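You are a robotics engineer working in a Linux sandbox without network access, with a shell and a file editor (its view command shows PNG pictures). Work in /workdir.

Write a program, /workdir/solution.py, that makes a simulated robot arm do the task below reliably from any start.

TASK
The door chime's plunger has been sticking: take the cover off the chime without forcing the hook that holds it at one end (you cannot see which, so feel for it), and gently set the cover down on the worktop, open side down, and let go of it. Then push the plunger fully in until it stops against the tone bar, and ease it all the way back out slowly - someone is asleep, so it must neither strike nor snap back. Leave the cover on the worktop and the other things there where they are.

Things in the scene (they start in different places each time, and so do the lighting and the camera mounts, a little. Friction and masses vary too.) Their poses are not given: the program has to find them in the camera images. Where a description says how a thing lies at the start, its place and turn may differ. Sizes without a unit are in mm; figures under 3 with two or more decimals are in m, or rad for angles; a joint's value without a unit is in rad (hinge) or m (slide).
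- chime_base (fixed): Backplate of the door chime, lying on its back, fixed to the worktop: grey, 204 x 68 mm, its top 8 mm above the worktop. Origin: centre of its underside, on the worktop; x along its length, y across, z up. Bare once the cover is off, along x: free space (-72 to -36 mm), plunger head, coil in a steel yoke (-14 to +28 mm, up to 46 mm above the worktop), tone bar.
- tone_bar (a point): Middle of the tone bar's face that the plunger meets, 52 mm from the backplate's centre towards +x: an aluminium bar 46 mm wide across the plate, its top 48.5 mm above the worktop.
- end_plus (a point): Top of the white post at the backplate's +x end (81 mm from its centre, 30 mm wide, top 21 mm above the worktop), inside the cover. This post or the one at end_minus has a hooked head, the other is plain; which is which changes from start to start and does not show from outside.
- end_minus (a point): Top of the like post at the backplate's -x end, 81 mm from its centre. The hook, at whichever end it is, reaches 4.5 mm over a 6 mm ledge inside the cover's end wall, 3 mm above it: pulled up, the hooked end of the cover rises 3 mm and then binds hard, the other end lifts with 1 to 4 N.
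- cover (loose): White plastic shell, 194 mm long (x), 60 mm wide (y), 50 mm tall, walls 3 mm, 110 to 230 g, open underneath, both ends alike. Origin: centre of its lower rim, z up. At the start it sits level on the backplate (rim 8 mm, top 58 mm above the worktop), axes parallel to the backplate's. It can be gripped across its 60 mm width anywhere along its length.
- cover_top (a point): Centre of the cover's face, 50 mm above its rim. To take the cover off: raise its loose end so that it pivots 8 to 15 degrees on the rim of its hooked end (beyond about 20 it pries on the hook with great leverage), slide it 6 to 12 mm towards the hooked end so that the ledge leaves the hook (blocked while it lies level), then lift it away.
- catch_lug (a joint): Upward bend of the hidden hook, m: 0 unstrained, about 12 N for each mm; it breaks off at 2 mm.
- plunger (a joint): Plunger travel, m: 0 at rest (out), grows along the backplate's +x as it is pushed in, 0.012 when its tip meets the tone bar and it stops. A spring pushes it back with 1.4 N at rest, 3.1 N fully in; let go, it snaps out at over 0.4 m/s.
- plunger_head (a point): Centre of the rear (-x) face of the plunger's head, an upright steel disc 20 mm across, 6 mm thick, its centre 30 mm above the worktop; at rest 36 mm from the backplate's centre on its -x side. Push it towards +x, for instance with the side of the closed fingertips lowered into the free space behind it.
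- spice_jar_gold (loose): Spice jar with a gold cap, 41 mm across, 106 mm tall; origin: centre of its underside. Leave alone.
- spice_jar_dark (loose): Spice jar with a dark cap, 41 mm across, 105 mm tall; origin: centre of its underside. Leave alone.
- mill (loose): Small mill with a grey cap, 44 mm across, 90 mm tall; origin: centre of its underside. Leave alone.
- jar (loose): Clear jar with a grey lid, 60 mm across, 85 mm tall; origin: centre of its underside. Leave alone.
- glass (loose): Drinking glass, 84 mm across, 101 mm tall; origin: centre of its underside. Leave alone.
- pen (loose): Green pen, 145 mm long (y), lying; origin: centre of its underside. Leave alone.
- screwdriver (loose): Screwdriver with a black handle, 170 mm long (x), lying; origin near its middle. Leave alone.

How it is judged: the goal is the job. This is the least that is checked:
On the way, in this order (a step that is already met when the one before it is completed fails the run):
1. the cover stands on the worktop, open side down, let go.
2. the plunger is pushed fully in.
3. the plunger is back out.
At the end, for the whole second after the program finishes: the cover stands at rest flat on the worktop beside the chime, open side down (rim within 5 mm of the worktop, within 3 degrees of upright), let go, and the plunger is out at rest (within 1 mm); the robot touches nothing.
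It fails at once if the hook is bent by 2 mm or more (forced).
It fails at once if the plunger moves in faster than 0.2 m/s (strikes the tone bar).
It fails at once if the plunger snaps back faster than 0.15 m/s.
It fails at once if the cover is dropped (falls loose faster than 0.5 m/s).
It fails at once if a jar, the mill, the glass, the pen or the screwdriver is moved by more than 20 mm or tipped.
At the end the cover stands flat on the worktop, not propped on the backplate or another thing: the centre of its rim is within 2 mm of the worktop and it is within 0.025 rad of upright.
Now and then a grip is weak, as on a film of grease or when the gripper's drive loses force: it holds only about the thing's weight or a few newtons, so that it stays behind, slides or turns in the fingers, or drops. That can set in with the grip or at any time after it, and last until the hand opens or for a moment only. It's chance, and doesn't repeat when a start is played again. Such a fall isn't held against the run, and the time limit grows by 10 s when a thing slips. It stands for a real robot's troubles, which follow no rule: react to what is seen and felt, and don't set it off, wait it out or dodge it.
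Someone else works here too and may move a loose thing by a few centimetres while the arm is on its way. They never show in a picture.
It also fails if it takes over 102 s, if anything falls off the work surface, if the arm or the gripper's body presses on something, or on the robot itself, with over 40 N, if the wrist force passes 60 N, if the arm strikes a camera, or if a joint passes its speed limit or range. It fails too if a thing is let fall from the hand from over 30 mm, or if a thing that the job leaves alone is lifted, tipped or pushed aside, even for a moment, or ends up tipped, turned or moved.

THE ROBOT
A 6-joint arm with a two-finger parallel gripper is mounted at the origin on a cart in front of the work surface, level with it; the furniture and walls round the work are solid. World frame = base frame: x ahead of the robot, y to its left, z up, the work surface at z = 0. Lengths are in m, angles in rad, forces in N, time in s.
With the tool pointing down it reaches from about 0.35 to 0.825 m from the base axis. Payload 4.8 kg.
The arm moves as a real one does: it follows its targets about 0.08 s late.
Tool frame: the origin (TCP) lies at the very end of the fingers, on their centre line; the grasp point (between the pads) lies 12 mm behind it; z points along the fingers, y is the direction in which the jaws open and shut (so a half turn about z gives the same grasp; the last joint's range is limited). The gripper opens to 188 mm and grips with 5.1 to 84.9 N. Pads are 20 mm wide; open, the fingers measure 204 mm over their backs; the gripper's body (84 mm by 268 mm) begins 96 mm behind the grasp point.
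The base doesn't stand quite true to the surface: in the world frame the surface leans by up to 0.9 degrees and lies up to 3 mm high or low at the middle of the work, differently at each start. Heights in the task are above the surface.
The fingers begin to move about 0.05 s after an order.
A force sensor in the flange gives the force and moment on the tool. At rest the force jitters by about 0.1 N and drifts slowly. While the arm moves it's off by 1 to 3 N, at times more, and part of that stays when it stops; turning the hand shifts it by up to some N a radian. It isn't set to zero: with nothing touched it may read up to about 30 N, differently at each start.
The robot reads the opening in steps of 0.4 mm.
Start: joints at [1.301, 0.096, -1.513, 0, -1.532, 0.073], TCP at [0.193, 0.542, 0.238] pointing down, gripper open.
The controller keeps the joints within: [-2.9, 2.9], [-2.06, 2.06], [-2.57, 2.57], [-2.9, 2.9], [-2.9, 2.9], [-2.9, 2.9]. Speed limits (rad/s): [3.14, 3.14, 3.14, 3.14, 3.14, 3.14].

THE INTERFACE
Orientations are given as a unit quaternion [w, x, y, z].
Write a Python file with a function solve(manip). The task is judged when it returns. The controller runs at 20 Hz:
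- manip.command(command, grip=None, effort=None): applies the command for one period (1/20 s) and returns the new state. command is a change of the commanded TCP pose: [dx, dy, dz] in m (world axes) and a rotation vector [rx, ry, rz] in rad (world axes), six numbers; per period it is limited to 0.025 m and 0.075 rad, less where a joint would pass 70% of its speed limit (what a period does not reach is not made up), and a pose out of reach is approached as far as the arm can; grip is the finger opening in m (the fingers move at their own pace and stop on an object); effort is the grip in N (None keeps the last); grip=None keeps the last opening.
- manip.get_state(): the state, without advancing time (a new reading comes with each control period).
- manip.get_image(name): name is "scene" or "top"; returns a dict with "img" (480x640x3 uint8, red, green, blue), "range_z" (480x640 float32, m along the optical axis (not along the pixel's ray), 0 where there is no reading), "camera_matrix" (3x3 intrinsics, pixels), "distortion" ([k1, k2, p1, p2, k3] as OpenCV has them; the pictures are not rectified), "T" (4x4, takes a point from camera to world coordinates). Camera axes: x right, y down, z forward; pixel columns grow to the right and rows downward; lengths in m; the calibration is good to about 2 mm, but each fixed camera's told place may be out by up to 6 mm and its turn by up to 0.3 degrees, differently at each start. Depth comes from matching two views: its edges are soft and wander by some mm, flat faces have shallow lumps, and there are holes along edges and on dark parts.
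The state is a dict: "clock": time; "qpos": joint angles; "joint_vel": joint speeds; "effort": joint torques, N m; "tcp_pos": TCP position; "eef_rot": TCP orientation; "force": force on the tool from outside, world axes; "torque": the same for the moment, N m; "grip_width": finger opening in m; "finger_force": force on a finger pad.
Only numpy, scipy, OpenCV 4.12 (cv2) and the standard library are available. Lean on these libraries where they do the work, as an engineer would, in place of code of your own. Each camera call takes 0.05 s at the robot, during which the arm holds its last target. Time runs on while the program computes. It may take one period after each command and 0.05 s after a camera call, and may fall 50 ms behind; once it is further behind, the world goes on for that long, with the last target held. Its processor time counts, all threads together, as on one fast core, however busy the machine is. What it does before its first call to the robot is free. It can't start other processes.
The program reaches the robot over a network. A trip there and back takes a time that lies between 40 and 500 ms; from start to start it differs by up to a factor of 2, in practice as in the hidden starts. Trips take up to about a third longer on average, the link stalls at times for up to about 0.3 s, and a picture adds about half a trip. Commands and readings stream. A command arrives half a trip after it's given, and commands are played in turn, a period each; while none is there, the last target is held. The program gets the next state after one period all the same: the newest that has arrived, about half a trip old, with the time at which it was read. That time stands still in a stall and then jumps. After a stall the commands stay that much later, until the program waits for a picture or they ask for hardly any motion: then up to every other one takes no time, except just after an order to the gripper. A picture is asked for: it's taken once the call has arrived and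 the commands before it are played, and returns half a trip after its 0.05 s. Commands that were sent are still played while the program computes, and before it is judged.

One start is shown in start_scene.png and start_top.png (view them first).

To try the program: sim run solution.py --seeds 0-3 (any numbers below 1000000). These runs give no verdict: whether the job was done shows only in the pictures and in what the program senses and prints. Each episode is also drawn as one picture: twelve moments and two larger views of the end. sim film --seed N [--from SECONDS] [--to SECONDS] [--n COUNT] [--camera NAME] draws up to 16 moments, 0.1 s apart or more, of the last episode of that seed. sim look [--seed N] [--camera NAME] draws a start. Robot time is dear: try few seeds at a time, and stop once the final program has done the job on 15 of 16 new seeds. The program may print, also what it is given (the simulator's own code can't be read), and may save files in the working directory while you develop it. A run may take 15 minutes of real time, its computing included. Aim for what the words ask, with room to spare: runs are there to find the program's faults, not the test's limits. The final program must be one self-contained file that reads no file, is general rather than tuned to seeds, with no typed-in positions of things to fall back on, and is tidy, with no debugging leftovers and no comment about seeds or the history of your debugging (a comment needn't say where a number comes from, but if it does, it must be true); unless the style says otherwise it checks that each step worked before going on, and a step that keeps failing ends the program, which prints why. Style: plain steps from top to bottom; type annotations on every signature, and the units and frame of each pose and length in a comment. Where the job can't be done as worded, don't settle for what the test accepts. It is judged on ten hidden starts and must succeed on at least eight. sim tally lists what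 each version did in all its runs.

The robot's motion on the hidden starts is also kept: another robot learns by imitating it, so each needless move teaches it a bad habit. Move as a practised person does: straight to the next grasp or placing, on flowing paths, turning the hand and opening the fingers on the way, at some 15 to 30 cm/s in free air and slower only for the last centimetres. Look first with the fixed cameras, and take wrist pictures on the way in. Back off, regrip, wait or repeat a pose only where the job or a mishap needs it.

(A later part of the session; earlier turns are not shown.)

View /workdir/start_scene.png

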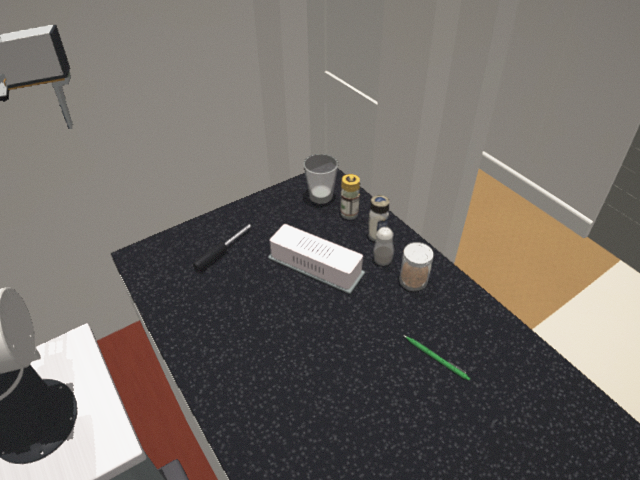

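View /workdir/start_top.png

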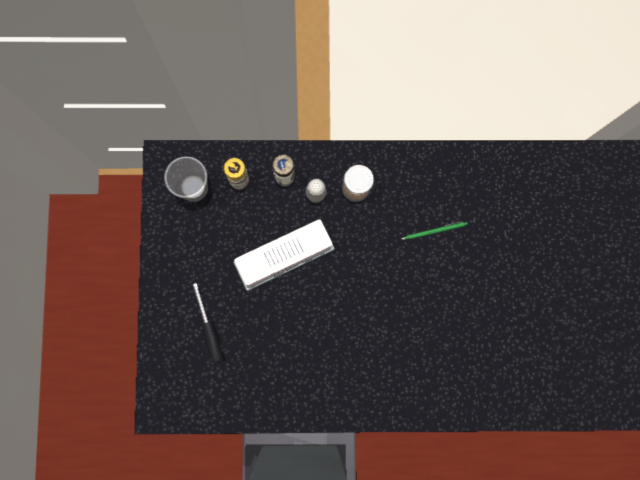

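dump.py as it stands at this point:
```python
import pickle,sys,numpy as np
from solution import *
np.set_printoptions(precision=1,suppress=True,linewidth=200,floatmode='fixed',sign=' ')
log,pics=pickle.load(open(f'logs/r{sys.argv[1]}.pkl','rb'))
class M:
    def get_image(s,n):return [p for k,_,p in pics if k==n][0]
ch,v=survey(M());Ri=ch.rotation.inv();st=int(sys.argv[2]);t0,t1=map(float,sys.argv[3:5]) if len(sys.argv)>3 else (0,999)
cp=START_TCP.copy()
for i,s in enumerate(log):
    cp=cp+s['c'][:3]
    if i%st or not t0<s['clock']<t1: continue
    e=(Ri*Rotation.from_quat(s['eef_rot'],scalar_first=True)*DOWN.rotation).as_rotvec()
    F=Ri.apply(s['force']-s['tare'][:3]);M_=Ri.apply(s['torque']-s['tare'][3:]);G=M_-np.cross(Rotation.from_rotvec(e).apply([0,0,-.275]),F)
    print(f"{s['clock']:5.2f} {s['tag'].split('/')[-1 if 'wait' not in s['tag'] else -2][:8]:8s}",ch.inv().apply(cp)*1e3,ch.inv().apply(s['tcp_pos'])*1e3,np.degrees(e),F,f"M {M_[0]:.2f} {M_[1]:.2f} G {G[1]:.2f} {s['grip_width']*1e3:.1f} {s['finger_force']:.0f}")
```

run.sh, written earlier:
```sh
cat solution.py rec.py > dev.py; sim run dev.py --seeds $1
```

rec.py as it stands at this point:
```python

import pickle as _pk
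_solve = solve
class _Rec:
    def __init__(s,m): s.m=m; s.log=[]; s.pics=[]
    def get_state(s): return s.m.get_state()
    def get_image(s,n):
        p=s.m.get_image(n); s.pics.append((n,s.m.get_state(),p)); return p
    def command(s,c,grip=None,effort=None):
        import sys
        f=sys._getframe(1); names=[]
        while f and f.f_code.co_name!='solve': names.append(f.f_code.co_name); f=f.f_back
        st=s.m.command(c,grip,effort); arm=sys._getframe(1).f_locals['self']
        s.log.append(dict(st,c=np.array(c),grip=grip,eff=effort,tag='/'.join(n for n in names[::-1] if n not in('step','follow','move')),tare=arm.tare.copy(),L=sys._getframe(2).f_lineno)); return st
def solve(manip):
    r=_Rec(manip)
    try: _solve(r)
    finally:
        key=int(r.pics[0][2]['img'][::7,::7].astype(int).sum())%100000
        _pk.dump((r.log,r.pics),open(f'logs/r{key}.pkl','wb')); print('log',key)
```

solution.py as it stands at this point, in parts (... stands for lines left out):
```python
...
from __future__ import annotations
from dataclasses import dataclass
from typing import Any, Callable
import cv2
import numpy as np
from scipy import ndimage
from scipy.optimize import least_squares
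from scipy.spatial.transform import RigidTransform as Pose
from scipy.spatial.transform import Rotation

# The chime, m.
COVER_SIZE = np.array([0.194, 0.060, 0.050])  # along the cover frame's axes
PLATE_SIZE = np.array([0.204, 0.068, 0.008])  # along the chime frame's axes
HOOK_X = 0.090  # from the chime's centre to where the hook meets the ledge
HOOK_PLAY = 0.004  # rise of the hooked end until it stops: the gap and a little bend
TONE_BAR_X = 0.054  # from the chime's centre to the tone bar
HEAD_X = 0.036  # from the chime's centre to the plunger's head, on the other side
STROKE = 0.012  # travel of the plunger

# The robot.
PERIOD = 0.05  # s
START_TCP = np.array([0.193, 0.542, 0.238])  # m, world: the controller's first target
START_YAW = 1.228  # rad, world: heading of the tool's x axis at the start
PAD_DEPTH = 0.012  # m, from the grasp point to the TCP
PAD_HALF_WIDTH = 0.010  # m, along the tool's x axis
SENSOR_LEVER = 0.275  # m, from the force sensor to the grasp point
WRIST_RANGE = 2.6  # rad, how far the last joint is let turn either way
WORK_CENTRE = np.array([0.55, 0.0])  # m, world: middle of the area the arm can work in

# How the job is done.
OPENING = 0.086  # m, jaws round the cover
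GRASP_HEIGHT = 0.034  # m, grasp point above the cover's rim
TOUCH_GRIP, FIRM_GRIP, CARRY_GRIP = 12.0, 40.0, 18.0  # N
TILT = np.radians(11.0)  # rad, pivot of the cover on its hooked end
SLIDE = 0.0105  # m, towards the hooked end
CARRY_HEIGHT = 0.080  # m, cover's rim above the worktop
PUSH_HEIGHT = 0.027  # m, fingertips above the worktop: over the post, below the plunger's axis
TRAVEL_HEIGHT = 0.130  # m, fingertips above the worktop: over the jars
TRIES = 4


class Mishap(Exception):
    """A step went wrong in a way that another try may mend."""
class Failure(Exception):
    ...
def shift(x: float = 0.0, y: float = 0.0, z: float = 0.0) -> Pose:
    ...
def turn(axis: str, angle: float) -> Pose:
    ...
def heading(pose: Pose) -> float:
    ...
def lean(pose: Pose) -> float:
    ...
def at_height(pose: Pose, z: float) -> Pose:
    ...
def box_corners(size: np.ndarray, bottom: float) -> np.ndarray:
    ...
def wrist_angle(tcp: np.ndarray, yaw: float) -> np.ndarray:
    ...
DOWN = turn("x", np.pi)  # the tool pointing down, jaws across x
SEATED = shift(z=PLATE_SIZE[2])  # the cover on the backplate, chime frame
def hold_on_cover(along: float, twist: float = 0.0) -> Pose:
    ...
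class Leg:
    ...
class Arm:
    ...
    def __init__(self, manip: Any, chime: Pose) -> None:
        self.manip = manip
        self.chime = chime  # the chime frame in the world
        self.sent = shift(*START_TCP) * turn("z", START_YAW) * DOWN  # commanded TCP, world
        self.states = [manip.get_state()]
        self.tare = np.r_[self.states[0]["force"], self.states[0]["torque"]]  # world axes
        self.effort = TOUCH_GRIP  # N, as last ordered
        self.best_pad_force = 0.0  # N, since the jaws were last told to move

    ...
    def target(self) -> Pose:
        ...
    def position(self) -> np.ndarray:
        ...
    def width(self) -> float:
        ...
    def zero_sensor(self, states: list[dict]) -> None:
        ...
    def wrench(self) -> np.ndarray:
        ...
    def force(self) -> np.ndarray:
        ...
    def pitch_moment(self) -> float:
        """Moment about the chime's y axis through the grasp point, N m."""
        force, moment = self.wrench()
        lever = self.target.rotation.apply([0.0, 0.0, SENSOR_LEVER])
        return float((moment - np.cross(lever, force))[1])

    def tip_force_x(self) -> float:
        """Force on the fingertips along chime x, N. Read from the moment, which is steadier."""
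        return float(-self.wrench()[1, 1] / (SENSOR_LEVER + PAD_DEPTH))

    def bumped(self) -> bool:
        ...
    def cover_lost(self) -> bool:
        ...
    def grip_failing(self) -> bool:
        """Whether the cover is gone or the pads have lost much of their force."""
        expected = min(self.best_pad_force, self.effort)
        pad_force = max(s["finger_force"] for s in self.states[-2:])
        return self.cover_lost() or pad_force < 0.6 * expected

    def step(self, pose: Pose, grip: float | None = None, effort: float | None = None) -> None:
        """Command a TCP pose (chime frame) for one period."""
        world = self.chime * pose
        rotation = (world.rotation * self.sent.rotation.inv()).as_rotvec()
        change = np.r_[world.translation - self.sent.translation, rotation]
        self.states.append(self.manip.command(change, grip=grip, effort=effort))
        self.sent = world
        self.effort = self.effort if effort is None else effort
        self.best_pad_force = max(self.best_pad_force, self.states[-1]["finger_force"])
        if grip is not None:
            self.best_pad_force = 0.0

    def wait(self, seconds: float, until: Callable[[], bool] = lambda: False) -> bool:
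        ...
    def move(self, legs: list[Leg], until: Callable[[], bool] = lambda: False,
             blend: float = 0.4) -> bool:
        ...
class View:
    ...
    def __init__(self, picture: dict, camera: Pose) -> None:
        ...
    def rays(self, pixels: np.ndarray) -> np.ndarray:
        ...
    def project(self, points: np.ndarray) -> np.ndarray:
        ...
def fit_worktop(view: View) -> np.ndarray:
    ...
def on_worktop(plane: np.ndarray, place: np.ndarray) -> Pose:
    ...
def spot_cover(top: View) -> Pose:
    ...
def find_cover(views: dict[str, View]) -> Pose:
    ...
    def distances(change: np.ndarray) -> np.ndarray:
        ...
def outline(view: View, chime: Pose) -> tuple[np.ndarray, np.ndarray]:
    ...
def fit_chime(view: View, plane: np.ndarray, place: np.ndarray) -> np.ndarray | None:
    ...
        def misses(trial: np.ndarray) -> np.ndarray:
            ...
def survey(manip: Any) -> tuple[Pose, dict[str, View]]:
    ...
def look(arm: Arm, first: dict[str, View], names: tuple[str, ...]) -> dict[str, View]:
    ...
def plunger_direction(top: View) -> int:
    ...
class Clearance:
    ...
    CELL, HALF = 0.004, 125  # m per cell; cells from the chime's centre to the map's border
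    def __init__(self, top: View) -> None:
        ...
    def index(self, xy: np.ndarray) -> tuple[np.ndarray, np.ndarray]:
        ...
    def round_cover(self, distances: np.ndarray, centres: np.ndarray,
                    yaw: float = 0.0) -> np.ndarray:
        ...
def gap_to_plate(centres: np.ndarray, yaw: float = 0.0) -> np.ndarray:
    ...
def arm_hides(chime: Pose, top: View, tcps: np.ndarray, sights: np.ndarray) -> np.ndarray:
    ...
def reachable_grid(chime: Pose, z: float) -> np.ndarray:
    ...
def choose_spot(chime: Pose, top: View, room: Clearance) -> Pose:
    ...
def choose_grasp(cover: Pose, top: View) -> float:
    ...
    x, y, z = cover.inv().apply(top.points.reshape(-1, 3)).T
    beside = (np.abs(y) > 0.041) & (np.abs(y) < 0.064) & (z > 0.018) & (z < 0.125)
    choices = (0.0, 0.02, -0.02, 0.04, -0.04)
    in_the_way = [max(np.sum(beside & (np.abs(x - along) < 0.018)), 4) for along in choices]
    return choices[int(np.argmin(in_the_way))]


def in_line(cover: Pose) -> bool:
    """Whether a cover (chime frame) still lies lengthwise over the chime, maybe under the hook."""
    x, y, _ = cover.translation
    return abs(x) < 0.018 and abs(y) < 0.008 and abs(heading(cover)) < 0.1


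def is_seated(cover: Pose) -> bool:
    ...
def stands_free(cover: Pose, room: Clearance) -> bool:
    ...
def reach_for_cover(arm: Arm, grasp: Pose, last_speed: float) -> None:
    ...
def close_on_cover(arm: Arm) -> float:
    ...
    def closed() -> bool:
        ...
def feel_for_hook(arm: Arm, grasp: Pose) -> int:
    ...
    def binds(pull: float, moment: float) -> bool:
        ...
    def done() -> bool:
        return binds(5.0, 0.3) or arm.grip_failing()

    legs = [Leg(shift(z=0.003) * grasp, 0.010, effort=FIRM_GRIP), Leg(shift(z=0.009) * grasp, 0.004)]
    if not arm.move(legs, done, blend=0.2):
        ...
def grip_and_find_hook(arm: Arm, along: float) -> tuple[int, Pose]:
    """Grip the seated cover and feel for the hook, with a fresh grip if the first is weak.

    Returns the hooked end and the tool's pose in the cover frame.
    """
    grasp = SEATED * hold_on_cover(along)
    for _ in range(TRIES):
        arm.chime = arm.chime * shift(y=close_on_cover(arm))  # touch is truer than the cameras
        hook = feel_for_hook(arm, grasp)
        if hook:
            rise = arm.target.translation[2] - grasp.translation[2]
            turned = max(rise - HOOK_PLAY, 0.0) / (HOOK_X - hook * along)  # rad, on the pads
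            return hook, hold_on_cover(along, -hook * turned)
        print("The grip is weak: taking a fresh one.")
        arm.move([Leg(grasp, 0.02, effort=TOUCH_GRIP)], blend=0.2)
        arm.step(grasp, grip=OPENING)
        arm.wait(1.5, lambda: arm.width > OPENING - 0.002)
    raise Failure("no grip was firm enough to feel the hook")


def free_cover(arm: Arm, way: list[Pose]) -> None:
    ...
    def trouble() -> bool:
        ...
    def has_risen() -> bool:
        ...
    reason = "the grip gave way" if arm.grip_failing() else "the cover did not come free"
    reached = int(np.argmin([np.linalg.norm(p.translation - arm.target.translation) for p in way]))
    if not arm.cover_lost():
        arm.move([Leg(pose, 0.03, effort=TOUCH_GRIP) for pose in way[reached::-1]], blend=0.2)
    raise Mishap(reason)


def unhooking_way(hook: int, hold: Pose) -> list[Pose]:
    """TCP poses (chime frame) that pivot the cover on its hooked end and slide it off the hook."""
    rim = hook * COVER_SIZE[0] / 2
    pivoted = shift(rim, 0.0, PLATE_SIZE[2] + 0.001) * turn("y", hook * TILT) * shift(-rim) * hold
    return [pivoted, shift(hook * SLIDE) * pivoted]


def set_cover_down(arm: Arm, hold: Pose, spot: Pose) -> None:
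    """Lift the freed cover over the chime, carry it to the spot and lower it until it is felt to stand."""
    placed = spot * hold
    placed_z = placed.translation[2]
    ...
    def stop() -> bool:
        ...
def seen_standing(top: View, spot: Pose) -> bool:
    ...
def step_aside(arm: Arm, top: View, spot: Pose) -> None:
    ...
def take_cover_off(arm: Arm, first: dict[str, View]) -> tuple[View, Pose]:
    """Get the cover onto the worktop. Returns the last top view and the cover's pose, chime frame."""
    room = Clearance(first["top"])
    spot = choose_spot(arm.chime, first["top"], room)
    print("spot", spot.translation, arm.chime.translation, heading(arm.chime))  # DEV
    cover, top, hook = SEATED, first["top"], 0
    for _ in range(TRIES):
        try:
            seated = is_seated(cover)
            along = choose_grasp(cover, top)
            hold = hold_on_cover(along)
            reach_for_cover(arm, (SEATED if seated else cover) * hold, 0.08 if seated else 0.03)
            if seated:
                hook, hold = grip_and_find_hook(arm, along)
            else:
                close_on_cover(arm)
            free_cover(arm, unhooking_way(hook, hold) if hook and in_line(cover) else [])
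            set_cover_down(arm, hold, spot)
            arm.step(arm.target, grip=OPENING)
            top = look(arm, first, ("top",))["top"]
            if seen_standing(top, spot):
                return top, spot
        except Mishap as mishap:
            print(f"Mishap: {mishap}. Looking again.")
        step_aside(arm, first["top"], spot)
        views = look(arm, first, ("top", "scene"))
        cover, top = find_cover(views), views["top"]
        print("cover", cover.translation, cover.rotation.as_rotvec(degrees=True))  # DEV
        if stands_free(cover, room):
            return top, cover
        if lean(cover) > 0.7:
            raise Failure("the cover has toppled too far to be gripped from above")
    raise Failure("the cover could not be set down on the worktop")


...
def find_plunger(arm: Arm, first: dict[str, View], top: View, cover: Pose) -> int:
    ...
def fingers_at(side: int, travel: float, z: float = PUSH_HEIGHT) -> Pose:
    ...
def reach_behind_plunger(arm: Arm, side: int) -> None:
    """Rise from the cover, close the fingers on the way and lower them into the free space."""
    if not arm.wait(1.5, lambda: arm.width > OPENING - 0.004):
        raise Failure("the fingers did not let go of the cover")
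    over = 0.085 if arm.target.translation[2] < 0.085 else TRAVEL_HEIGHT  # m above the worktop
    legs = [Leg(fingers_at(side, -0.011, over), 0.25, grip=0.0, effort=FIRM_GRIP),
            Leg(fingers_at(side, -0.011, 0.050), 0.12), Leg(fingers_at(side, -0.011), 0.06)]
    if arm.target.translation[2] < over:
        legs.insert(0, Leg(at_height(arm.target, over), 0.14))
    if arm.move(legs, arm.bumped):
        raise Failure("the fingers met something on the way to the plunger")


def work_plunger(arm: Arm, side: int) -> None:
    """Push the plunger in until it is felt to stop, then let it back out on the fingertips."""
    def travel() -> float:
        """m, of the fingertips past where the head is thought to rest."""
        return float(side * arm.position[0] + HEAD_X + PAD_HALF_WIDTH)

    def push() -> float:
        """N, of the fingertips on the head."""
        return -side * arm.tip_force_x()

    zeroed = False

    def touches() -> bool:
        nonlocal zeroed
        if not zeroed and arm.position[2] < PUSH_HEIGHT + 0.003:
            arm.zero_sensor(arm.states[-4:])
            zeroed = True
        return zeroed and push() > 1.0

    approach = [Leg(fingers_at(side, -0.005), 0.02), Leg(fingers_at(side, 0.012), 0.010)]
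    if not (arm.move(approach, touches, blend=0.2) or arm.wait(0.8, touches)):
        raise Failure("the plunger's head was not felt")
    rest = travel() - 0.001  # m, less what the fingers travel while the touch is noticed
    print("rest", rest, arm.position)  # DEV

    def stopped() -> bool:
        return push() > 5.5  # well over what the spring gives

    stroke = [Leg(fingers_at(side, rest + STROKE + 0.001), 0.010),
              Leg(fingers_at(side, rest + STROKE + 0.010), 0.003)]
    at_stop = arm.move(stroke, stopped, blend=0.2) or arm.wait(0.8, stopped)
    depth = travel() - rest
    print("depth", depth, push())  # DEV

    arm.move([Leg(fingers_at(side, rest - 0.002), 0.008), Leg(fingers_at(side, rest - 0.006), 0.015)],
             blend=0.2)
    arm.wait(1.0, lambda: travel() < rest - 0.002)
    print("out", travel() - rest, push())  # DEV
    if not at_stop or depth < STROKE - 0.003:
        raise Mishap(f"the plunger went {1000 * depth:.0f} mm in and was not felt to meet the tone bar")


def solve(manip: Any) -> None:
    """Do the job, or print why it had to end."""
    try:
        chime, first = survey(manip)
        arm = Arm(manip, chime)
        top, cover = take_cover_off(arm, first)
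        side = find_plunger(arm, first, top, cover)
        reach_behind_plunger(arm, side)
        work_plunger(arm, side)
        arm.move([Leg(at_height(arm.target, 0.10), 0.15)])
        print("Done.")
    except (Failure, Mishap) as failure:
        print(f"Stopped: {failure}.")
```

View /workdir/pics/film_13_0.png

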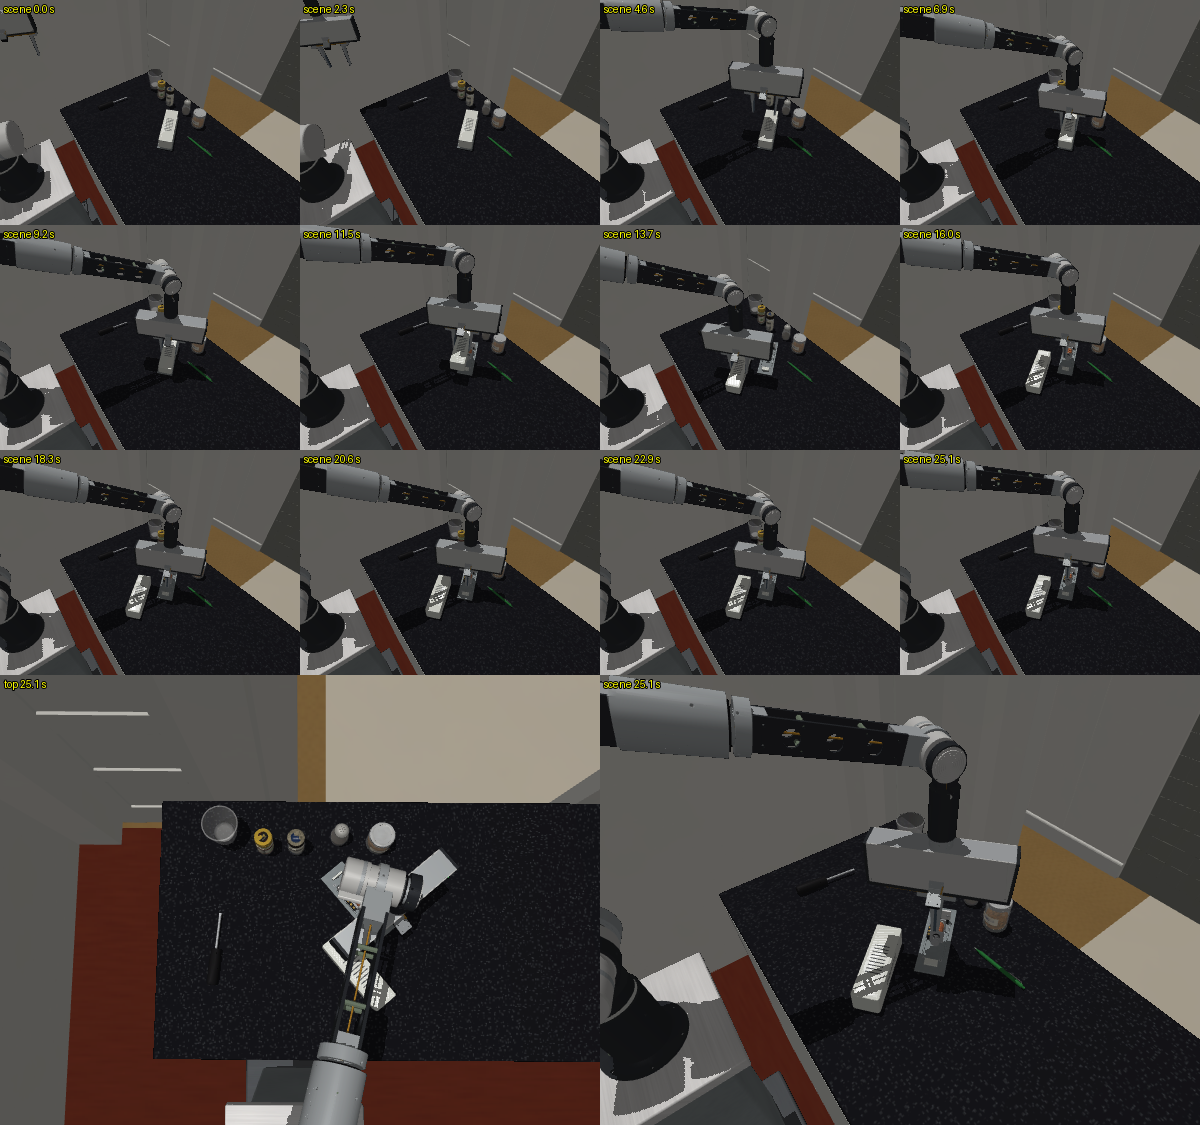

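```bash
cd /workdir; python3 - <<'E'
s=open('solution.py').read()
def R(a,b):
    global s
    assert s.count(a)==1,a
    s=s.replace(a,b)
R("HOOK_PLAY = 0.004  # rise of the hooked end until it stops: the gap and a little bend","HOOK_PLAY = 0.003  # rise of the hooked end until it binds")
R("SENSOR_LEVER = 0.275  # m, from the force sensor to the grasp point","SENSOR_LEVER = 0.25  # m, from the force sensor to the TCP")
R("PUSH_HEIGHT = 0.027  # m, fingertips above the worktop: over the post, below the plunger's axis","PUSH_HEIGHT = 0.029  # m, fingertips above the worktop: over the post, at the plunger's axis\nSTAND_OFF = 0.013  # m, between the fingertips and the plunger's head as they come down")
R("""        self.effort = TOUCH_GRIP  # N, as last ordered
        self.best_pad_force = 0.0  # N, since the jaws were last told to move
""","""        self.efforts = [TOUCH_GRIP]  # N, the grip asked for in each period
""")
R("through the grasp point, N m","through the TCP, N m")
R("(SENSOR_LEVER + PAD_DEPTH))","SENSOR_LEVER)")
R("expected = min(self.best_pad_force, self.effort)","expected = min(self.efforts[-24:])  # a new order takes up to a second to show")
R("""        self.effort = self.effort if effort is None else effort
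        self.best_pad_force = max(self.best_pad_force, self.states[-1]["finger_force"])
        if grip is not None:
            self.best_pad_force = 0.0
""","""        self.efforts.append(self.efforts[-1] if effort is None else effort)
""")
R("""        return binds(5.0, 0.3) or arm.grip_failing()

    legs = [Leg(shift(z=0.003) * grasp, 0.010, effort=FIRM_GRIP), Leg(shift(z=0.009) * grasp, 0.004)]
""","""        rise = arm.position[2] - grasp.translation[2]
        return binds(5.0, 0.3) or rise > 0.008 or arm.grip_failing() or arm.bumped()

    legs = [Leg(shift(z=0.003) * grasp, 0.010, effort=FIRM_GRIP), Leg(shift(z=0.014) * grasp, 0.004)]
""")
R("""            rise = arm.target.translation[2] - grasp.translation[2]
""","""            height = min(arm.target.translation[2], arm.position[2] + 0.004)  # the arm lags
            rise = height - grasp.translation[2]
""")
R('''def in_line(cover: Pose) -> bool:
    """Whether a cover (chime frame) still lies lengthwise over the chime, maybe under the hook."""''','''def in_line(cover: Pose) -> bool:
    """Whether a cover (chime frame) lies lengthwise over the chime."""''')
R('''def unhooking_way(hook: int, hold: Pose) -> list[Pose]:
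    """TCP poses (chime frame) that pivot the cover on its hooked end and slide it off the hook."""
    rim = hook * COVER_SIZE[0] / 2
    pivoted = shift(rim, 0.0, PLATE_SIZE[2] + 0.001) * turn("y", hook * TILT) * shift(-rim) * hold
    return [pivoted, shift(hook * SLIDE) * pivoted]
''','''def unhooking_way(cover: Pose, hook: int, hold: Pose) -> list[Pose]:
    """TCP poses (chime frame) that pivot the cover on its hooked end and slide it off the hook.

    There are none if the cover (chime frame) lies where the hook cannot be holding it.
    """
    rim = hook * COVER_SIZE[0] / 2  # m, cover frame
    if not hook or not in_line(cover) or cover.apply([rim, 0.0, 0.0])[2] > PLATE_SIZE[2] + 0.009:
        return []
    pivoted = shift(rim, 0.0, PLATE_SIZE[2] + 0.001) * turn("y", hook * TILT) * shift(-rim) * hold
    already_slid = float(np.clip(hook * cover.translation[0], 0.0, SLIDE))
    return [shift(hook * slide) * pivoted for slide in (already_slid, SLIDE)]
''')
R("""            seated = is_seated(cover)
""","""            seated = is_seated(cover)
            cover = SEATED if seated else cover
""")
R("reach_for_cover(arm, (SEATED if seated else cover) * hold,","reach_for_cover(arm, cover * hold,")
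R("free_cover(arm, unhooking_way(hook, hold) if hook and in_line(cover) else [])","free_cover(arm, unhooking_way(cover, hook, hold))")
s=s.replace("fingers_at(side, -0.011","fingers_at(side, -STAND_OFF")
i=s.index("def work_plunger");j=s.index("def solve")
s=s[:i]+'''def stroke_plunger(arm: Arm, side: int) -> None:
    """Push the plunger in until it is felt to stop, then let it back out on the fingertips."""
    def travel() -> float:
        """m, of the fingertips past where the head is thought to rest."""
        return float(side * arm.position[0] + HEAD_X + PAD_HALF_WIDTH)

    def push() -> float:
        """N, of the fingertips on the head."""
        return -side * arm.tip_force_x()

    # Close in until the spring is felt. The sensor is zeroed once the readings show the hand down.
    zeroed = False

    def touches() -> bool:
        nonlocal zeroed
        if not zeroed and arm.position[2] < PUSH_HEIGHT + 0.003:
            arm.zero_sensor(arm.states[-4:])
            zeroed = True
        return zeroed and push() > 1.0

    approach = [Leg(fingers_at(side, -0.006), 0.02), Leg(fingers_at(side, 0.016), 0.010)]
    touched = arm.move(approach, touches, blend=0.2) or arm.wait(0.8, touches)
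    rest = travel()
    print("rest", rest, arm.position)  # DEV

    # Push in, slowly over the last millimetres, until the force is well over the spring's.
    def stopped() -> bool:
        return push() > 6.0

    stroke = [Leg(fingers_at(side, rest + STROKE), 0.010),
              Leg(fingers_at(side, rest + STROKE + 0.011), 0.003)]
    at_stop = touched and (arm.move(stroke, stopped, blend=0.2) or arm.wait(0.8, stopped))
    depth = travel() - rest
    print("depth", depth, push())  # DEV

    # Ease back until the head has left the fingertips, noting how far it followed them.
    followed_to = travel()

    def parted() -> bool:
        nonlocal followed_to
        if push() > 0.7:
            followed_to = travel()
        return push() < 0.5 and travel() < rest - 0.0015

    back = [Leg(fingers_at(side, rest - 0.003), 0.008), Leg(fingers_at(side, rest - 0.011), 0.010)]
    if not (arm.move(back, parted, blend=0.2) or arm.wait(1.5, parted)):
        raise Mishap("the fingers were not felt to leave the plunger")
    print("out", travel() - rest, push(), followed_to - rest)  # DEV
    if not at_stop or depth < STROKE - 0.004:
        raise Mishap("the plunger was not felt to go in as far as the tone bar")
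    if followed_to > rest + 0.003:
        raise Mishap("the plunger stuck on its way out")


def work_plunger(arm: Arm, side: int) -> None:
    """Stroke the plunger until one stroke is felt to be complete."""
    for _ in range(TRIES):
        try:
            return stroke_plunger(arm, side)
        except Mishap as mishap:
            print(f"Mishap: {mishap}. Trying again.")
            arm.move([Leg(fingers_at(side, -STAND_OFF), 0.010)], blend=0.2)
            arm.wait(0.8)
    raise Failure("the plunger would not go fully in and out")


'''+s[j:]
R("except (Failure, Mishap) as failure:","except Failure as failure:")
open('solution.py','w').write(s)
E
sed -i 's/-.275/-.25/' dump.py; sed -i 's/^    try: _solve(r)/    np.set_printoptions(precision=4,suppress=True)\n    try: _solve(r)/' rec.py; sh run.sh 3-8
```

```text
seed 3: ran (28.61 s, 0.23 s of it while the program computed)
  peaks (forces smoothed over 0.04 s; joint_speed as a share of its limit): {'wrist_N': 18.51, 'joint_speed': 0.34}
  printed:
    spot [-0.12  0.11  0.  ] [ 0.4823 -0.1361 -0.0027] 1.6531124636355181
    felt [-0.9997  0.3208 -5.6212] -0.3871928123357091 [ 0.     -0.      0.0374] [0.0008 0.0009 0.0347]
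    free [-0.0936  0.3817 -1.5655] 0.18066789118372586 [-0.0171  0.      0.059 ] [-0.017   0.0001  0.0562]
    set [1.4208 1.0718 2.3399] -2.2503125510790856 [-0.1206  0.11    0.0188] [-0.1209  0.1093  0.0224] 0.022014318554203882
    standing 9 [0.0545 0.0642 0.0673]
    cover [-0.1208  0.109   0.0008] [-0.0273 -1.4736 -2.1204]
    coil 0.0070 heights [np.float64(0.02540670139883261), np.float64(0.012921581300586604)] n 151
    rest 0.0016306961258016391 [-0.0444 -0.0001  0.0296]
    depth 0.012220082415011893 6.37423227773913
    out -0.0017692452552193483 0.013519148268825365 -0.00013909586627208065
    Done.
    log 46728
seed 4: ran (25.28 s, 0.31 s of it while the program computed)
  peaks (forces smoothed over 0.04 s; joint_speed as a share of its limit): {'wrist_N': 11.34, 'joint_speed': 0.21}
  printed:
    spot [-0.11  0.13  0.  ] [ 0.6085 -0.1211  0.0007] 1.2218612687057386
    felt [-0.741  -6.9678 -7.0762] -0.32125936618536743 [0.     0.     0.0398] [-0.0007  0.      0.0347]
    free [ 0.0496  0.543  -2.6723] 0.11840794771767213 [-0.0172  0.      0.059 ] [-0.0193 -0.0009  0.0558]
    set [-0.2509  0.3953  1.5214] -2.491415267477921 [-0.1108  0.13    0.0203] [-0.1113  0.1292  0.0231] 0.022023946710775635
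    standing 35 [0.0521 0.0553 0.0658]
    coil 0.0075 heights [np.float64(0.017617132847948327), np.float64(0.00889999093571663)] n 104
    rest -0.0004799359518603708 [-0.0465  0.0008  0.0283]
    depth 0.011782653029497714 6.112707138672617
    out -0.0015741447345278825 -0.10413876489626771 -0.0004442629590010183
    Done.
    log 83969
seed 5: ran (25.15 s, 0.24 s of it while the program computed)
  peaks (forces smoothed over 0.04 s; joint_speed as a share of its limit): {'wrist_N': 12.58, 'joint_speed': 0.25}
  printed:
    spot [-0.18  0.1   0.  ] [ 0.6284 -0.0047 -0.0004] 1.6126029871183343
    felt [ 0.4708  0.5707 -7.1189] 0.33326459668436276 [0.     0.     0.0378] [-0.0002  0.001   0.0348]
    free [ 0.7591  0.6167 -2.1002] -0.08443296158222202 [ 0.0171 -0.      0.059 ] [0.0161 0.0007 0.0553]
    set [-1.2232  0.5137  2.6864] -1.6008077122824447 [-0.1794  0.1     0.0187] [-0.18    0.0996  0.0223] 0.02201706262108863
    standing 84 [0.0465 0.0486 0.0515]
    coil 0.0074 heights [np.float64(0.020258576530531557), np.float64(0.006477494213201762)] n 118
    rest -0.0021096631930702953 [-0.0481  0.0001  0.0287]
    depth 0.012149632872697186 6.062422962831003
    out -0.0015722192598220802 -0.05214453870821882 -0.00011496663281013175
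    Done.
    log 46266
seed 6: ran (24.57 s, 0.23 s of it while the program computed)
  peaks (forces smoothed over 0.04 s; joint_speed as a share of its limit): {'wrist_N': 15.21, 'joint_speed': 0.3}
  printed:
    spot [0.   0.19 0.  ] [0.5705 0.0373 0.0018] 1.9314569381106588
    felt [ 0.1098  0.2679 -5.8035] 0.31624151983935894 [-0.     -0.      0.0372] [-0.0001  0.0012  0.0346]
    free [-0.1413 -0.5921 -2.2669] -0.1863159313303649 [0.017 0.    0.059] [0.0167 0.0018 0.0554]
    set [-0.8611 -0.0372  5.0196] -1.2963259486679788 [0.0006 0.19   0.0195] [-0.0008  0.1895  0.0232] 0.022013062533751328
    standing 37 [0.0526 0.0561 0.0632]
    coil 0.0069 heights [np.float64(0.02626418165265503), np.float64(0.011744700761185323)] n 115
    rest -0.0005247280569268143 [-0.0465  0.      0.0295]
    depth 0.01218908545181191 6.122518262782869
    out -0.0020007193837354997 -0.020761338318582158 -1.931562593834868e-05
    Done.
    log 30877
seed 7: ran (24.59 s, 0.2 s of it while the program computed)
  peaks (forces smoothed over 0.04 s; joint_speed as a share of its limit): {'wrist_N': 19.72, 'joint_speed': 0.22}
  printed:
    spot [-0.11  0.1   0.  ] [ 0.5543 -0.068  -0.0006] 0.9580110489825906
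    felt [-0.7013 -0.1241 -6.8302] -0.3387824197355701 [0.     0.     0.0374] [-0.001   0.0008  0.0348]
    free [-0.3723  0.2556 -2.3489] 0.08149366223834276 [-0.0171  0.      0.059 ] [-0.018   0.0017  0.0551]
    set [ 1.8908 -0.1061  2.5952] -2.1954205474767847 [-0.1106  0.1     0.019 ] [-0.1109  0.0992  0.0234] 0.02201425918765372
    standing 58 [0.0513 0.0535 0.0587]
    coil 0.0070 heights [np.float64(0.022818479017309868), np.float64(0.010760389470874189)] n 153
    rest -0.0012475471743774048 [-0.0472 -0.0002  0.0294]
    depth 0.012117613794406012 6.142093037521679
    out -0.003000826286149394 -0.03289789714852274 -6.013524389131275e-05
    Done.
    log 41975
seed 8: ran (24.26 s, 0.21 s of it while the program computed)
  peaks (forces smoothed over 0.04 s; joint_speed as a share of its limit): {'wrist_N': 16.22, 'joint_speed': 0.33}
  printed:
    spot [-0.14  0.14  0.  ] [ 0.4973  0.052  -0.0001] 1.9698800128882503
    felt [-0.2701 -0.168  -8.3524] 0.3456382638100358 [0.    0.    0.038] [0.0002 0.0008 0.035 ]
    free [-0.0258 -0.0059 -1.2461] -0.2043812804814359 [ 0.0171 -0.      0.059 ] [0.0164 0.0019 0.0552]
    set [-1.5341  0.0735  4.2001] -1.6974596487718367 [-0.1393  0.14    0.0187] [-0.1405  0.1399  0.0227] 0.022018239650302737
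    standing 34 [0.0496 0.0515 0.0545]
    coil 0.0066 heights [np.float64(0.023792258550185654), np.float64(0.006687153199398388)] n 140
    rest 0.0011056926819615742 [-0.0449  0.0005  0.0296]
    depth 0.010883047881934754 6.190906477073557
    out -0.0018099752067530228 -0.027159975733873538 -0.0014316045688660406
    Done.
    log 47594
seed 3 drawn, picture: /workdir/pics/film_19_3.png
seed 4 drawn, picture: /workdir/pics/film_19_4.png
seed 5 drawn, picture: /workdir/pics/film_19_5.png
seed 6 drawn, picture: /workdir/pics/film_19_6.png
seed 7 drawn, picture: /workdir/pics/film_19_7.png
seed 8 drawn, picture: /workdir/pics/film_19_8.png
6 run
```

```bash
cd /workdir; python3 dump.py 83969 2 4.8 10.5; cat > rel.py <<'E'
import pickle,sys,numpy as np,cv2
ims=[]
for k in sys.argv[1:]:
    log,pics=pickle.load(open(f'logs/r{k}.pkl','rb'));t=[p for n,_,p in pics if n=='top']
    ims.append(cv2.addWeighted(t[1]['img'],.8,t[0]['img'],.2,0)[110:470,110:560,::-1])
while len(ims)%3: ims.append(ims[0]*0)
cv2.imwrite('/tmp/a.png',np.vstack([np.hstack(ims[i:i+3]) for i in range(0,len(ims),3)]))
E
python3 rel.py 46728 83969 46266 30877 41975 47594 40839 81883 16326
```

View /tmp/a.png

```text
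 4.83 reach_fo [-0.0  0.0 31.7] [-0.9 -2.4 70.6] [-0.2 -0.0 -0.1] [ 1.0 -0.8  1.5] M 0.01 -0.00 G 0.24 86.0 0
 4.93 reach_fo [-0.0  0.0 30.2] [-1.0 -1.6 58.9] [-0.1 -0.0 -0.1] [ 0.4  0.5  0.1] M 0.01 -0.02 G 0.08 86.0 0
 4.99 close_on [-0.0  0.0 30.0] [-1.0 -1.3 52.9] [-0.1 -0.0 -0.1] [ 0.3 -0.4 -0.7] M 0.00 -0.02 G 0.05 86.0 0
 5.15 close_on [-0.0  0.0 30.0] [-1.1 -0.9 41.2] [-0.0  0.0 -0.1] [ 1.5  0.3 -0.3] M 0.00 -0.02 G 0.35 86.0 0
 5.22 close_on [-0.0  0.0 30.0] [-1.0 -0.8 37.5] [-0.0  0.0 -0.1] [ 0.6 -1.0 -0.3] M -0.01 -0.02 G 0.13 86.0 0
 5.35 close_on [-0.0  0.0 30.0] [-1.0 -0.7 33.0] [-0.0  0.0 -0.1] [-0.1  0.0 -0.3] M -0.00 -0.01 G -0.03 86.0 0
 5.42 close_on [-0.0  0.0 30.0] [-1.1 -0.6 31.4] [-0.0  0.0 -0.1] [ 0.6  0.0 -0.0] M -0.00 -0.02 G 0.12 86.0 0
 5.53 close_on [-0.0  0.0 30.0] [-1.1 -0.6 30.6] [-0.0  0.0 -0.1] [ 0.5 -0.5  0.1] M -0.01 -0.02 G 0.11 86.0 0
 5.62 close_on [-0.0  0.0 30.0] [-1.1 -0.7 30.6] [-0.0  0.0 -0.1] [ 0.6 -0.4  0.4] M -0.01 -0.02 G 0.13 77.9 0
 5.73 close_on [-0.0  0.0 30.0] [-1.1 -3.3 31.4] [-0.4 -0.1 -0.0] [ 2.7 -7.1  0.2] M -1.42 -0.43 G 0.24 60.0 12
 5.85 close_on [-0.0  0.0 30.0] [-1.5 -3.4 31.1] [-0.4 -0.1 -0.0] [ 0.3 -6.1 -1.0] M -1.61 -0.04 G 0.04 60.0 12
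 5.95 feel_for [-0.0 -0.2 30.2] [-1.4 -3.4 31.1] [-0.4 -0.0 -0.0] [-0.6 -5.4 -0.2] M -1.47 0.09 G -0.05 60.0 12
 6.05 feel_for [-0.0 -0.7 30.7] [-1.5 -3.4 31.1] [-0.4 -0.0 -0.0] [-0.4 -5.5  0.2] M -1.43 0.08 G -0.01 60.0 12
 6.15 feel_for [-0.0 -1.5 31.3] [-1.5 -3.4 31.1] [-0.4 -0.0 -0.0] [-0.3 -5.4  0.2] M -1.42 0.08 G 0.01 60.0 12
 6.24 feel_for [-0.0 -2.2 32.0] [-1.5 -3.4 31.1] [-0.4 -0.0  0.0] [-0.4 -5.6  0.3] M -1.44 0.10 G -0.01 60.0 40
 6.34 feel_for [-0.0 -2.9 32.6] [-1.5 -3.4 31.1] [-0.4 -0.0  0.0] [-0.5 -5.6  0.3] M -1.45 0.08 G -0.03 60.0 40
 6.45 feel_for [ 0.0 -3.3 33.2] [-1.5 -3.4 31.1] [-0.4 -0.0  0.0] [-0.4 -5.1  2.2] M -1.30 0.09 G -0.00 60.0 40
 6.54 feel_for [ 0.0 -3.4 33.6] [-1.4 -3.4 31.0] [-0.4 -0.0  0.0] [-0.7 -3.7  3.2] M -0.94 0.14 G -0.03 60.0 40
 6.64 feel_for [ 0.0 -3.4 34.0] [-1.4 -3.5 31.0] [-0.2 -0.0  0.0] [-0.8 -4.8 -0.5] M -1.33 0.13 G -0.08 60.0 40
 6.73 feel_for [ 0.0 -3.4 34.4] [-1.4 -3.5 31.1] [-0.1  0.0  0.0] [-0.6 -4.9 -2.3] M -1.30 0.13 G -0.01 60.0 40
 6.85 feel_for [ 0.0 -3.4 34.8] [-1.3 -3.5 31.2] [-0.1  0.0  0.0] [-0.4 -4.8 -2.8] M -1.25 0.06 G -0.03 60.0 40
 6.94 feel_for [ 0.0 -3.4 35.2] [-1.3 -3.5 32.0] [-0.0  0.0  0.0] [ 0.0 -4.8 -2.2] M -1.21 -0.00 G 0.00 60.0 40
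 7.06 feel_for [ 0.0 -3.4 35.6] [-1.0 -3.5 32.8] [ 0.0  0.0  0.0] [-0.8 -4.8 -2.5] M -1.23 0.09 G -0.11 60.0 40
 7.15 feel_for [ 0.0 -3.4 36.0] [-0.8 -3.5 33.3] [ 0.1  0.0  0.0] [-0.9 -5.1 -2.8] M -1.26 0.09 G -0.14 60.0 40
 7.24 feel_for [ 0.0 -3.4 36.4] [-0.7 -3.5 33.7] [ 0.1  0.0  0.0] [-0.7 -5.2 -3.1] M -1.30 0.09 G -0.08 60.0 40
 7.32 feel_for [ 0.0 -3.4 36.8] [-0.7 -3.5 33.8] [ 0.1  0.1  0.0] [-0.8 -5.5 -3.5] M -1.37 0.06 G -0.14 60.0 40
 7.39 feel_for [-0.0 -3.4 37.2] [-0.7 -3.5 33.9] [ 0.1  0.1  0.0] [-0.7 -5.8 -4.3] M -1.42 0.03 G -0.15 60.0 40
 7.55 feel_for [ 0.0 -3.4 37.6] [-0.7 -3.5 34.0] [ 0.1  0.1  0.0] [-0.7 -6.0 -4.9] M -1.50 -0.02 G -0.19 60.0 40
 7.63 feel_for [ 0.0 -3.4 38.0] [-0.7 -3.5 34.1] [ 0.1  0.1  0.0] [-0.8 -6.1 -5.7] M -1.54 -0.03 G -0.24 60.0 40
 7.75 feel_for [ 0.0 -3.4 38.4] [-0.7 -3.5 34.2] [ 0.1  0.1  0.0] [-0.8 -6.6 -6.3] M -1.61 -0.07 G -0.26 60.0 40
 7.83 feel_for [ 0.0 -3.4 38.8] [-0.7 -3.5 34.3] [ 0.1  0.1  0.0] [-0.8 -6.9 -6.7] M -1.67 -0.08 G -0.28 60.0 40
 7.94 feel_for [ 0.0 -3.4 39.2] [-0.7 -3.5 34.4] [ 0.1  0.1  0.0] [-0.7 -7.0 -7.1] M -1.73 -0.10 G -0.27 60.0 40
 8.05 feel_for [ 0.0 -3.4 39.6] [-0.7 -3.4 34.6] [ 0.2  0.1  0.1] [-0.7 -7.1 -7.1] M -1.72 -0.14 G -0.31 60.0 40
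 8.15 free_cov [-0.1 -3.4 39.9] [-0.7 -3.3 34.7] [ 0.2  0.1  0.1] [-0.8 -6.9 -7.3] M -1.74 -0.20 G -0.40 60.0 40
 8.26 free_cov [-0.5 -3.4 40.4] [-0.7 -1.6 35.0] [ 0.4  0.1  0.1] [-0.1 -1.4 -3.0] M -0.74 -0.27 G -0.30 60.0 40
 8.33 free_cov [-1.1 -3.4 41.4] [-0.7 -1.4 35.2] [ 0.5  0.1  0.1] [-0.1 -2.4 -5.6] M -0.85 -0.36 G -0.37 60.0 40
 8.43 free_cov [-2.1 -3.4 42.7] [-0.8 -1.1 35.7] [ 0.5  0.1  0.0] [-1.0 -2.1 -8.4] M -0.63 -0.29 G -0.53 60.0 40
 8.53 free_cov [-3.2 -3.4 44.2] [-0.7 -0.9 36.8] [ 0.4  0.1 -0.1] [-1.8 -1.2 -9.3] M -0.44 -0.20 G -0.66 60.0 40
 8.59 free_cov [-4.3 -3.4 45.6] [-0.2 -0.8 37.4] [ 0.4 -0.0 -0.2] [ -4.0  -1.4 -10.8] M -0.42 0.27 G -0.74 60.0 40
 8.74 free_cov [-5.3 -3.4 47.0] [-0.8 -0.9 39.4] [ 0.4 -0.8 -0.1] [ -4.7  -0.2 -11.4] M -0.11 0.57 G -0.65 60.0 40
 8.86 free_cov [-6.6 -3.4 48.1] [-1.6 -0.9 41.9] [ 0.4 -2.0 -0.1] [ -3.8   0.2 -10.5] M -0.05 0.34 G -0.70 60.0 40
 8.95 free_cov [-8.1 -3.4 48.7] [-2.3 -0.9 43.9] [ 0.4 -3.2 -0.1] [-1.6 -0.2 -9.6] M -0.00 0.08 G -0.45 60.0 40
 9.06 free_cov [-9.7 -3.4 49.0] [-3.1 -0.8 45.9] [ 0.4 -4.5 -0.0] [-0.3  0.6 -9.0] M 0.07 -0.29 G -0.54 60.0 40
 9.15 free_cov [-11.5  -3.4  49.0] [-3.9 -1.2 47.3] [ 0.4 -5.6 -0.0] [ 0.9  1.2 -7.6] M 0.30 -0.39 G -0.36 60.0 40
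 9.25 free_cov [-13.3  -3.4  49.0] [-5.4 -2.4 48.6] [ 0.2 -6.5  0.0] [ 0.5  0.7 -8.6] M 0.27 -0.40 G -0.51 60.0 40
 9.36 free_cov [-15.1  -3.4  49.1] [-7.2 -3.2 49.4] [ 0.1 -7.1  0.0] [ 0.7  0.6 -8.0] M 0.17 -0.40 G -0.47 60.0 40
 9.44 free_cov [-16.3  -3.4  49.6] [-8.4 -3.5 49.7] [ 0.0 -7.3  0.1] [ 1.1  0.5 -8.0] M 0.13 -0.38 G -0.38 60.0 40
 9.53 free_cov [-17.0  -3.4  50.7] [-9.2 -3.6 49.8] [ 0.0 -7.4  0.2] [ 0.6  0.7 -8.0] M 0.19 -0.36 G -0.46 60.0 40
 9.62 free_cov [-17.2  -3.4  52.3] [-9.1 -3.5 49.8] [ 0.0 -7.4  0.3] [-0.1  1.3 -8.5] M 0.36 -0.11 G -0.39 60.0 40
 9.71 free_cov [-17.2  -3.4  54.1] [-11.4  -4.1  50.3] [-0.1 -7.4  0.3] [-0.7  1.6 -2.8] M 0.20 0.46 G 0.21 60.0 40
 9.86 free_cov [-17.2  -3.4  55.9] [-16.9  -5.8  51.7] [-0.3 -7.4  0.0] [-1.7  0.3 -2.3] M 0.01 0.36 G -0.13 60.0 40
 9.95 free_cov [-17.2  -3.4  57.4] [-19.7  -6.1  52.1] [-0.3 -7.4 -0.2] [-1.3 -0.2 -2.7] M -0.02 0.29 G -0.13 60.0 40
10.05 free_cov [-17.2  -3.4  58.4] [-20.6  -5.0  52.7] [-0.2 -7.4 -0.3] [ 0.2  1.5 -3.3] M 0.04 0.11 G 0.06 60.0 40
10.15 free_cov [-17.2  -3.4  58.9] [-19.4  -4.3  54.1] [-0.1 -7.4 -0.1] [-0.2  0.7 -2.7] M 0.02 0.19 G 0.05 60.0 40
10.24 free_cov [-17.2  -3.4  59.0] [-19.3  -4.3  55.8] [-0.1 -7.4 -0.1] [ 0.1  0.4 -3.0] M 0.02 0.25 G 0.18 60.0 40
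10.32 set_cove [-17.2  -3.4  60.8] [-19.3  -4.2  57.1] [-0.0 -7.4 -0.1] [-0.6  0.4 -3.1] M 0.02 0.25 G -0.01 60.0 40
10.39 set_cove [-17.2  -3.4  65.1] [-19.1  -4.1  58.1] [-0.0 -7.4 -0.1] [-0.9  0.4 -3.0] M 0.02 0.28 G -0.05 60.0 40
```

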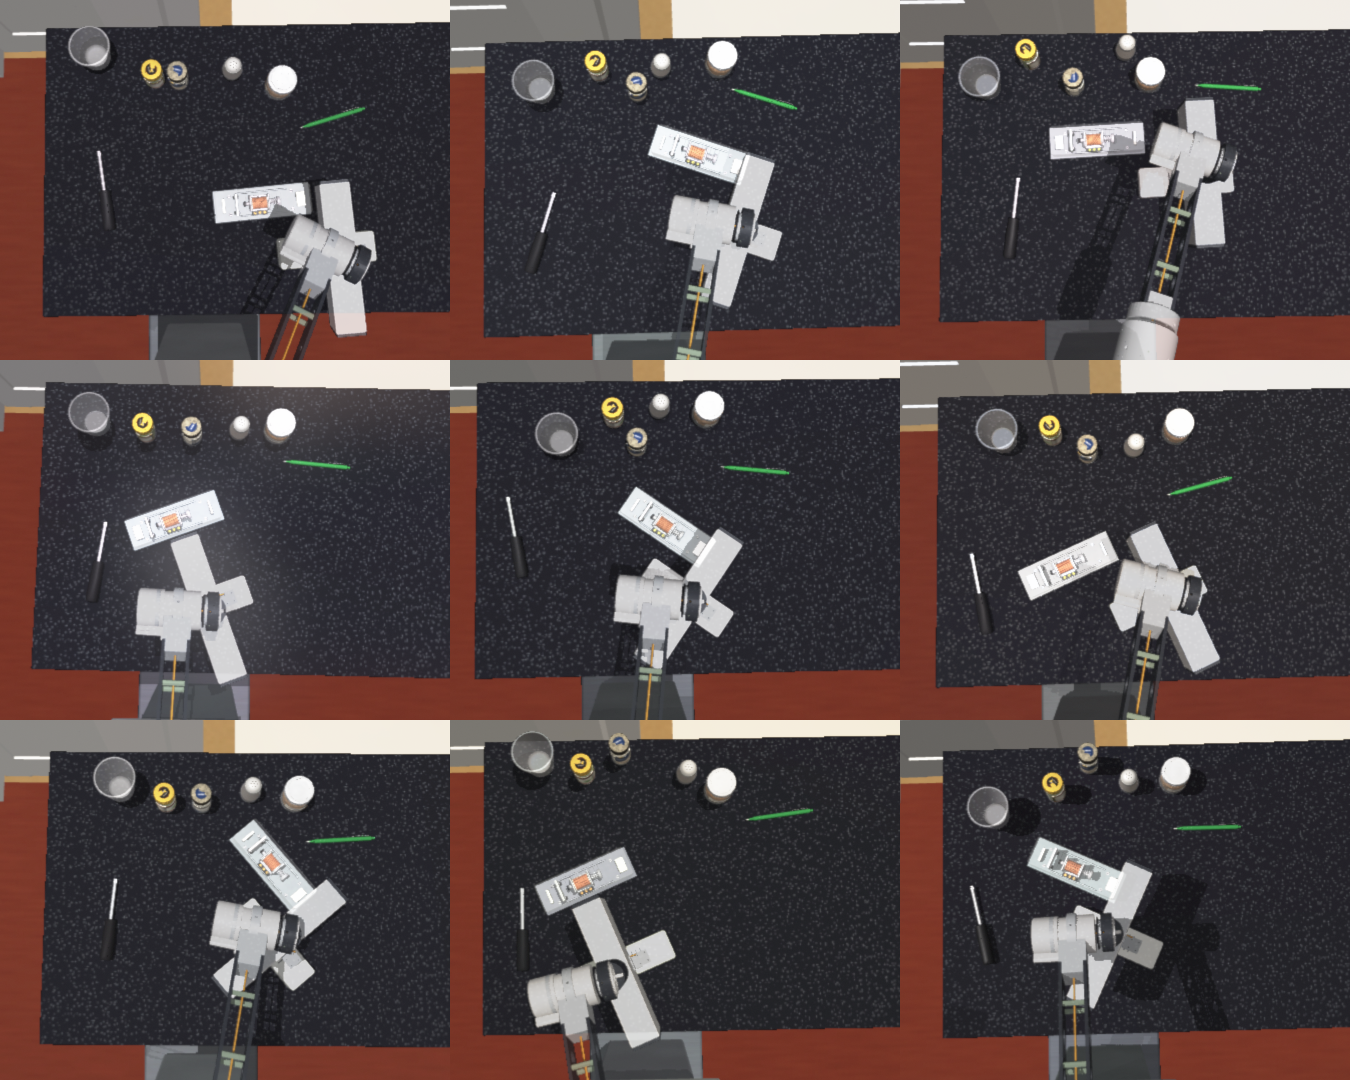

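```bash
cd /workdir; cat > prof.py <<'E'
import pickle,sys,numpy as np
from solution import *
np.set_printoptions(precision=0,suppress=True,linewidth=220)
for k in sys.argv[1:]:
    log,pics=pickle.load(open(f'logs/r{k}.pkl','rb'))
    f=np.array([s['force'][2]-s['tare'][2] for s in log if 'free_cover' in s['tag']])
    t=max(np.degrees(np.arccos(-Rotation.from_quat(s['eef_rot'],scalar_first=True).as_matrix()[2,2])) for s in log if 'free_cover' in s['tag'])
    pk={}
    for s in log:
        n=[x for x in s['tag'].split('/') if x!='wait'][-1][:6] if s['tag'] else '';pk[n]=max(pk.get(n,0),round(float(np.linalg.norm(s['force']-s['tare'][:3]))))
    print(k,round(t,1),f[::2].round().astype(int),pk)
E
python3 prof.py 46728 83969 46266 30877 41975 47594 40839 81883 16326
```

```text
46728 8.3 [ -8  -9 -10 -10 -10 -11 -11 -11 -10  -8  -5  -5  -5  -5  -3  -3  -2  -2  -2  -2  -2  -2  -1  -2] {'reach_': 10, 'close_': 2, 'feel_f': 7, 'free_c': 12, 'set_co': 6, 'take_c': 9, 'step_a': 4, 'stroke': 12, '': 2}
83969 7.0 [ -7  -3  -6  -8  -9 -11 -11 -10 -10  -9  -8  -9  -8  -8  -8  -8  -3  -2  -3  -3  -3  -3] {'reach_': 9, 'close_': 9, 'feel_f': 10, 'free_c': 12, 'set_co': 5, 'take_c': 1, 'stroke': 10, '': 2}
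46266 7.4 [ -9 -10 -11 -11 -10 -12 -11 -11 -11 -10 -10  -8  -8  -7  -6  -6  -2  -1  -1  -2  -2  -2  -2] {'reach_': 3, 'close_': 2, 'feel_f': 8, 'free_c': 13, 'set_co': 4, 'take_c': 5, 'stroke': 9, '': 3}
30877 8.1 [ -7  -9 -10  -9  -8 -10  -8  -8  -7  -6  -5  -4  -4  -4  -3  -3  -2  -2  -2  -2  -2  -2  -3  -2] {'reach_': 6, 'close_': 5, 'feel_f': 7, 'free_c': 10, 'set_co': 12, 'take_c': 8, 'stroke': 9, '': 3}
41975 9.2 [ -9 -10 -10  -9 -10 -10  -9  -9  -6  -5  -4  -4  -3  -2  -2  -2  -2  -2  -2  -2  -2  -2  -3] {'reach_': 4, 'close_': 2, 'feel_f': 8, 'free_c': 10, 'set_co': 5, 'take_c': 7, 'stroke': 11, '': 2}
47594 7.9 [ -9  -9 -10 -10 -11 -10  -8  -7  -6  -4  -4  -2  -2  -1  -1  -1  -1  -1  -1  -1  -1  -1   0] {'reach_': 25, 'close_': 6, 'feel_f': 9, 'free_c': 11, 'set_co': 7, 'take_c': 7, 'stroke': 10, '': 2}
40839 8.6 [ -9 -10  -9  -9  -9  -9  -9  -8  -4  -3  -1   0   2   3   4   5   6   5   3   2   0  -1   0  -1] {'reach_': 20, 'close_': 6, 'feel_f': 9, 'free_c': 10, 'set_co': 6, 'take_c': 7, 'work_p': 11, '': 2}
81883 9.3 [ -7  -9  -9  -9  -9 -10  -9  -9  -8  -6  -4  -2  -3   0   0   1   1   0  -1  -3  -3  -3  -3  -3] {'reach_': 6, 'close_': 5, 'feel_f': 7, 'free_c': 10, 'set_co': 5, 'take_c': 6, 'work_p': 10, '': 2}
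16326 9.8 [ -7  -9  -9  -9 -10 -10  -8  -6  -5  -2  -2   0   1   2   3   4   4   3   1   0  -2  -3  -2  -3] {'reach_': 5, 'close_': 2, 'feel_f': 8, 'grip_a': 8, 'free_c': 10, 'set_co': 4, 'take_c': 6, 'work_p': 12, '': 3}
```

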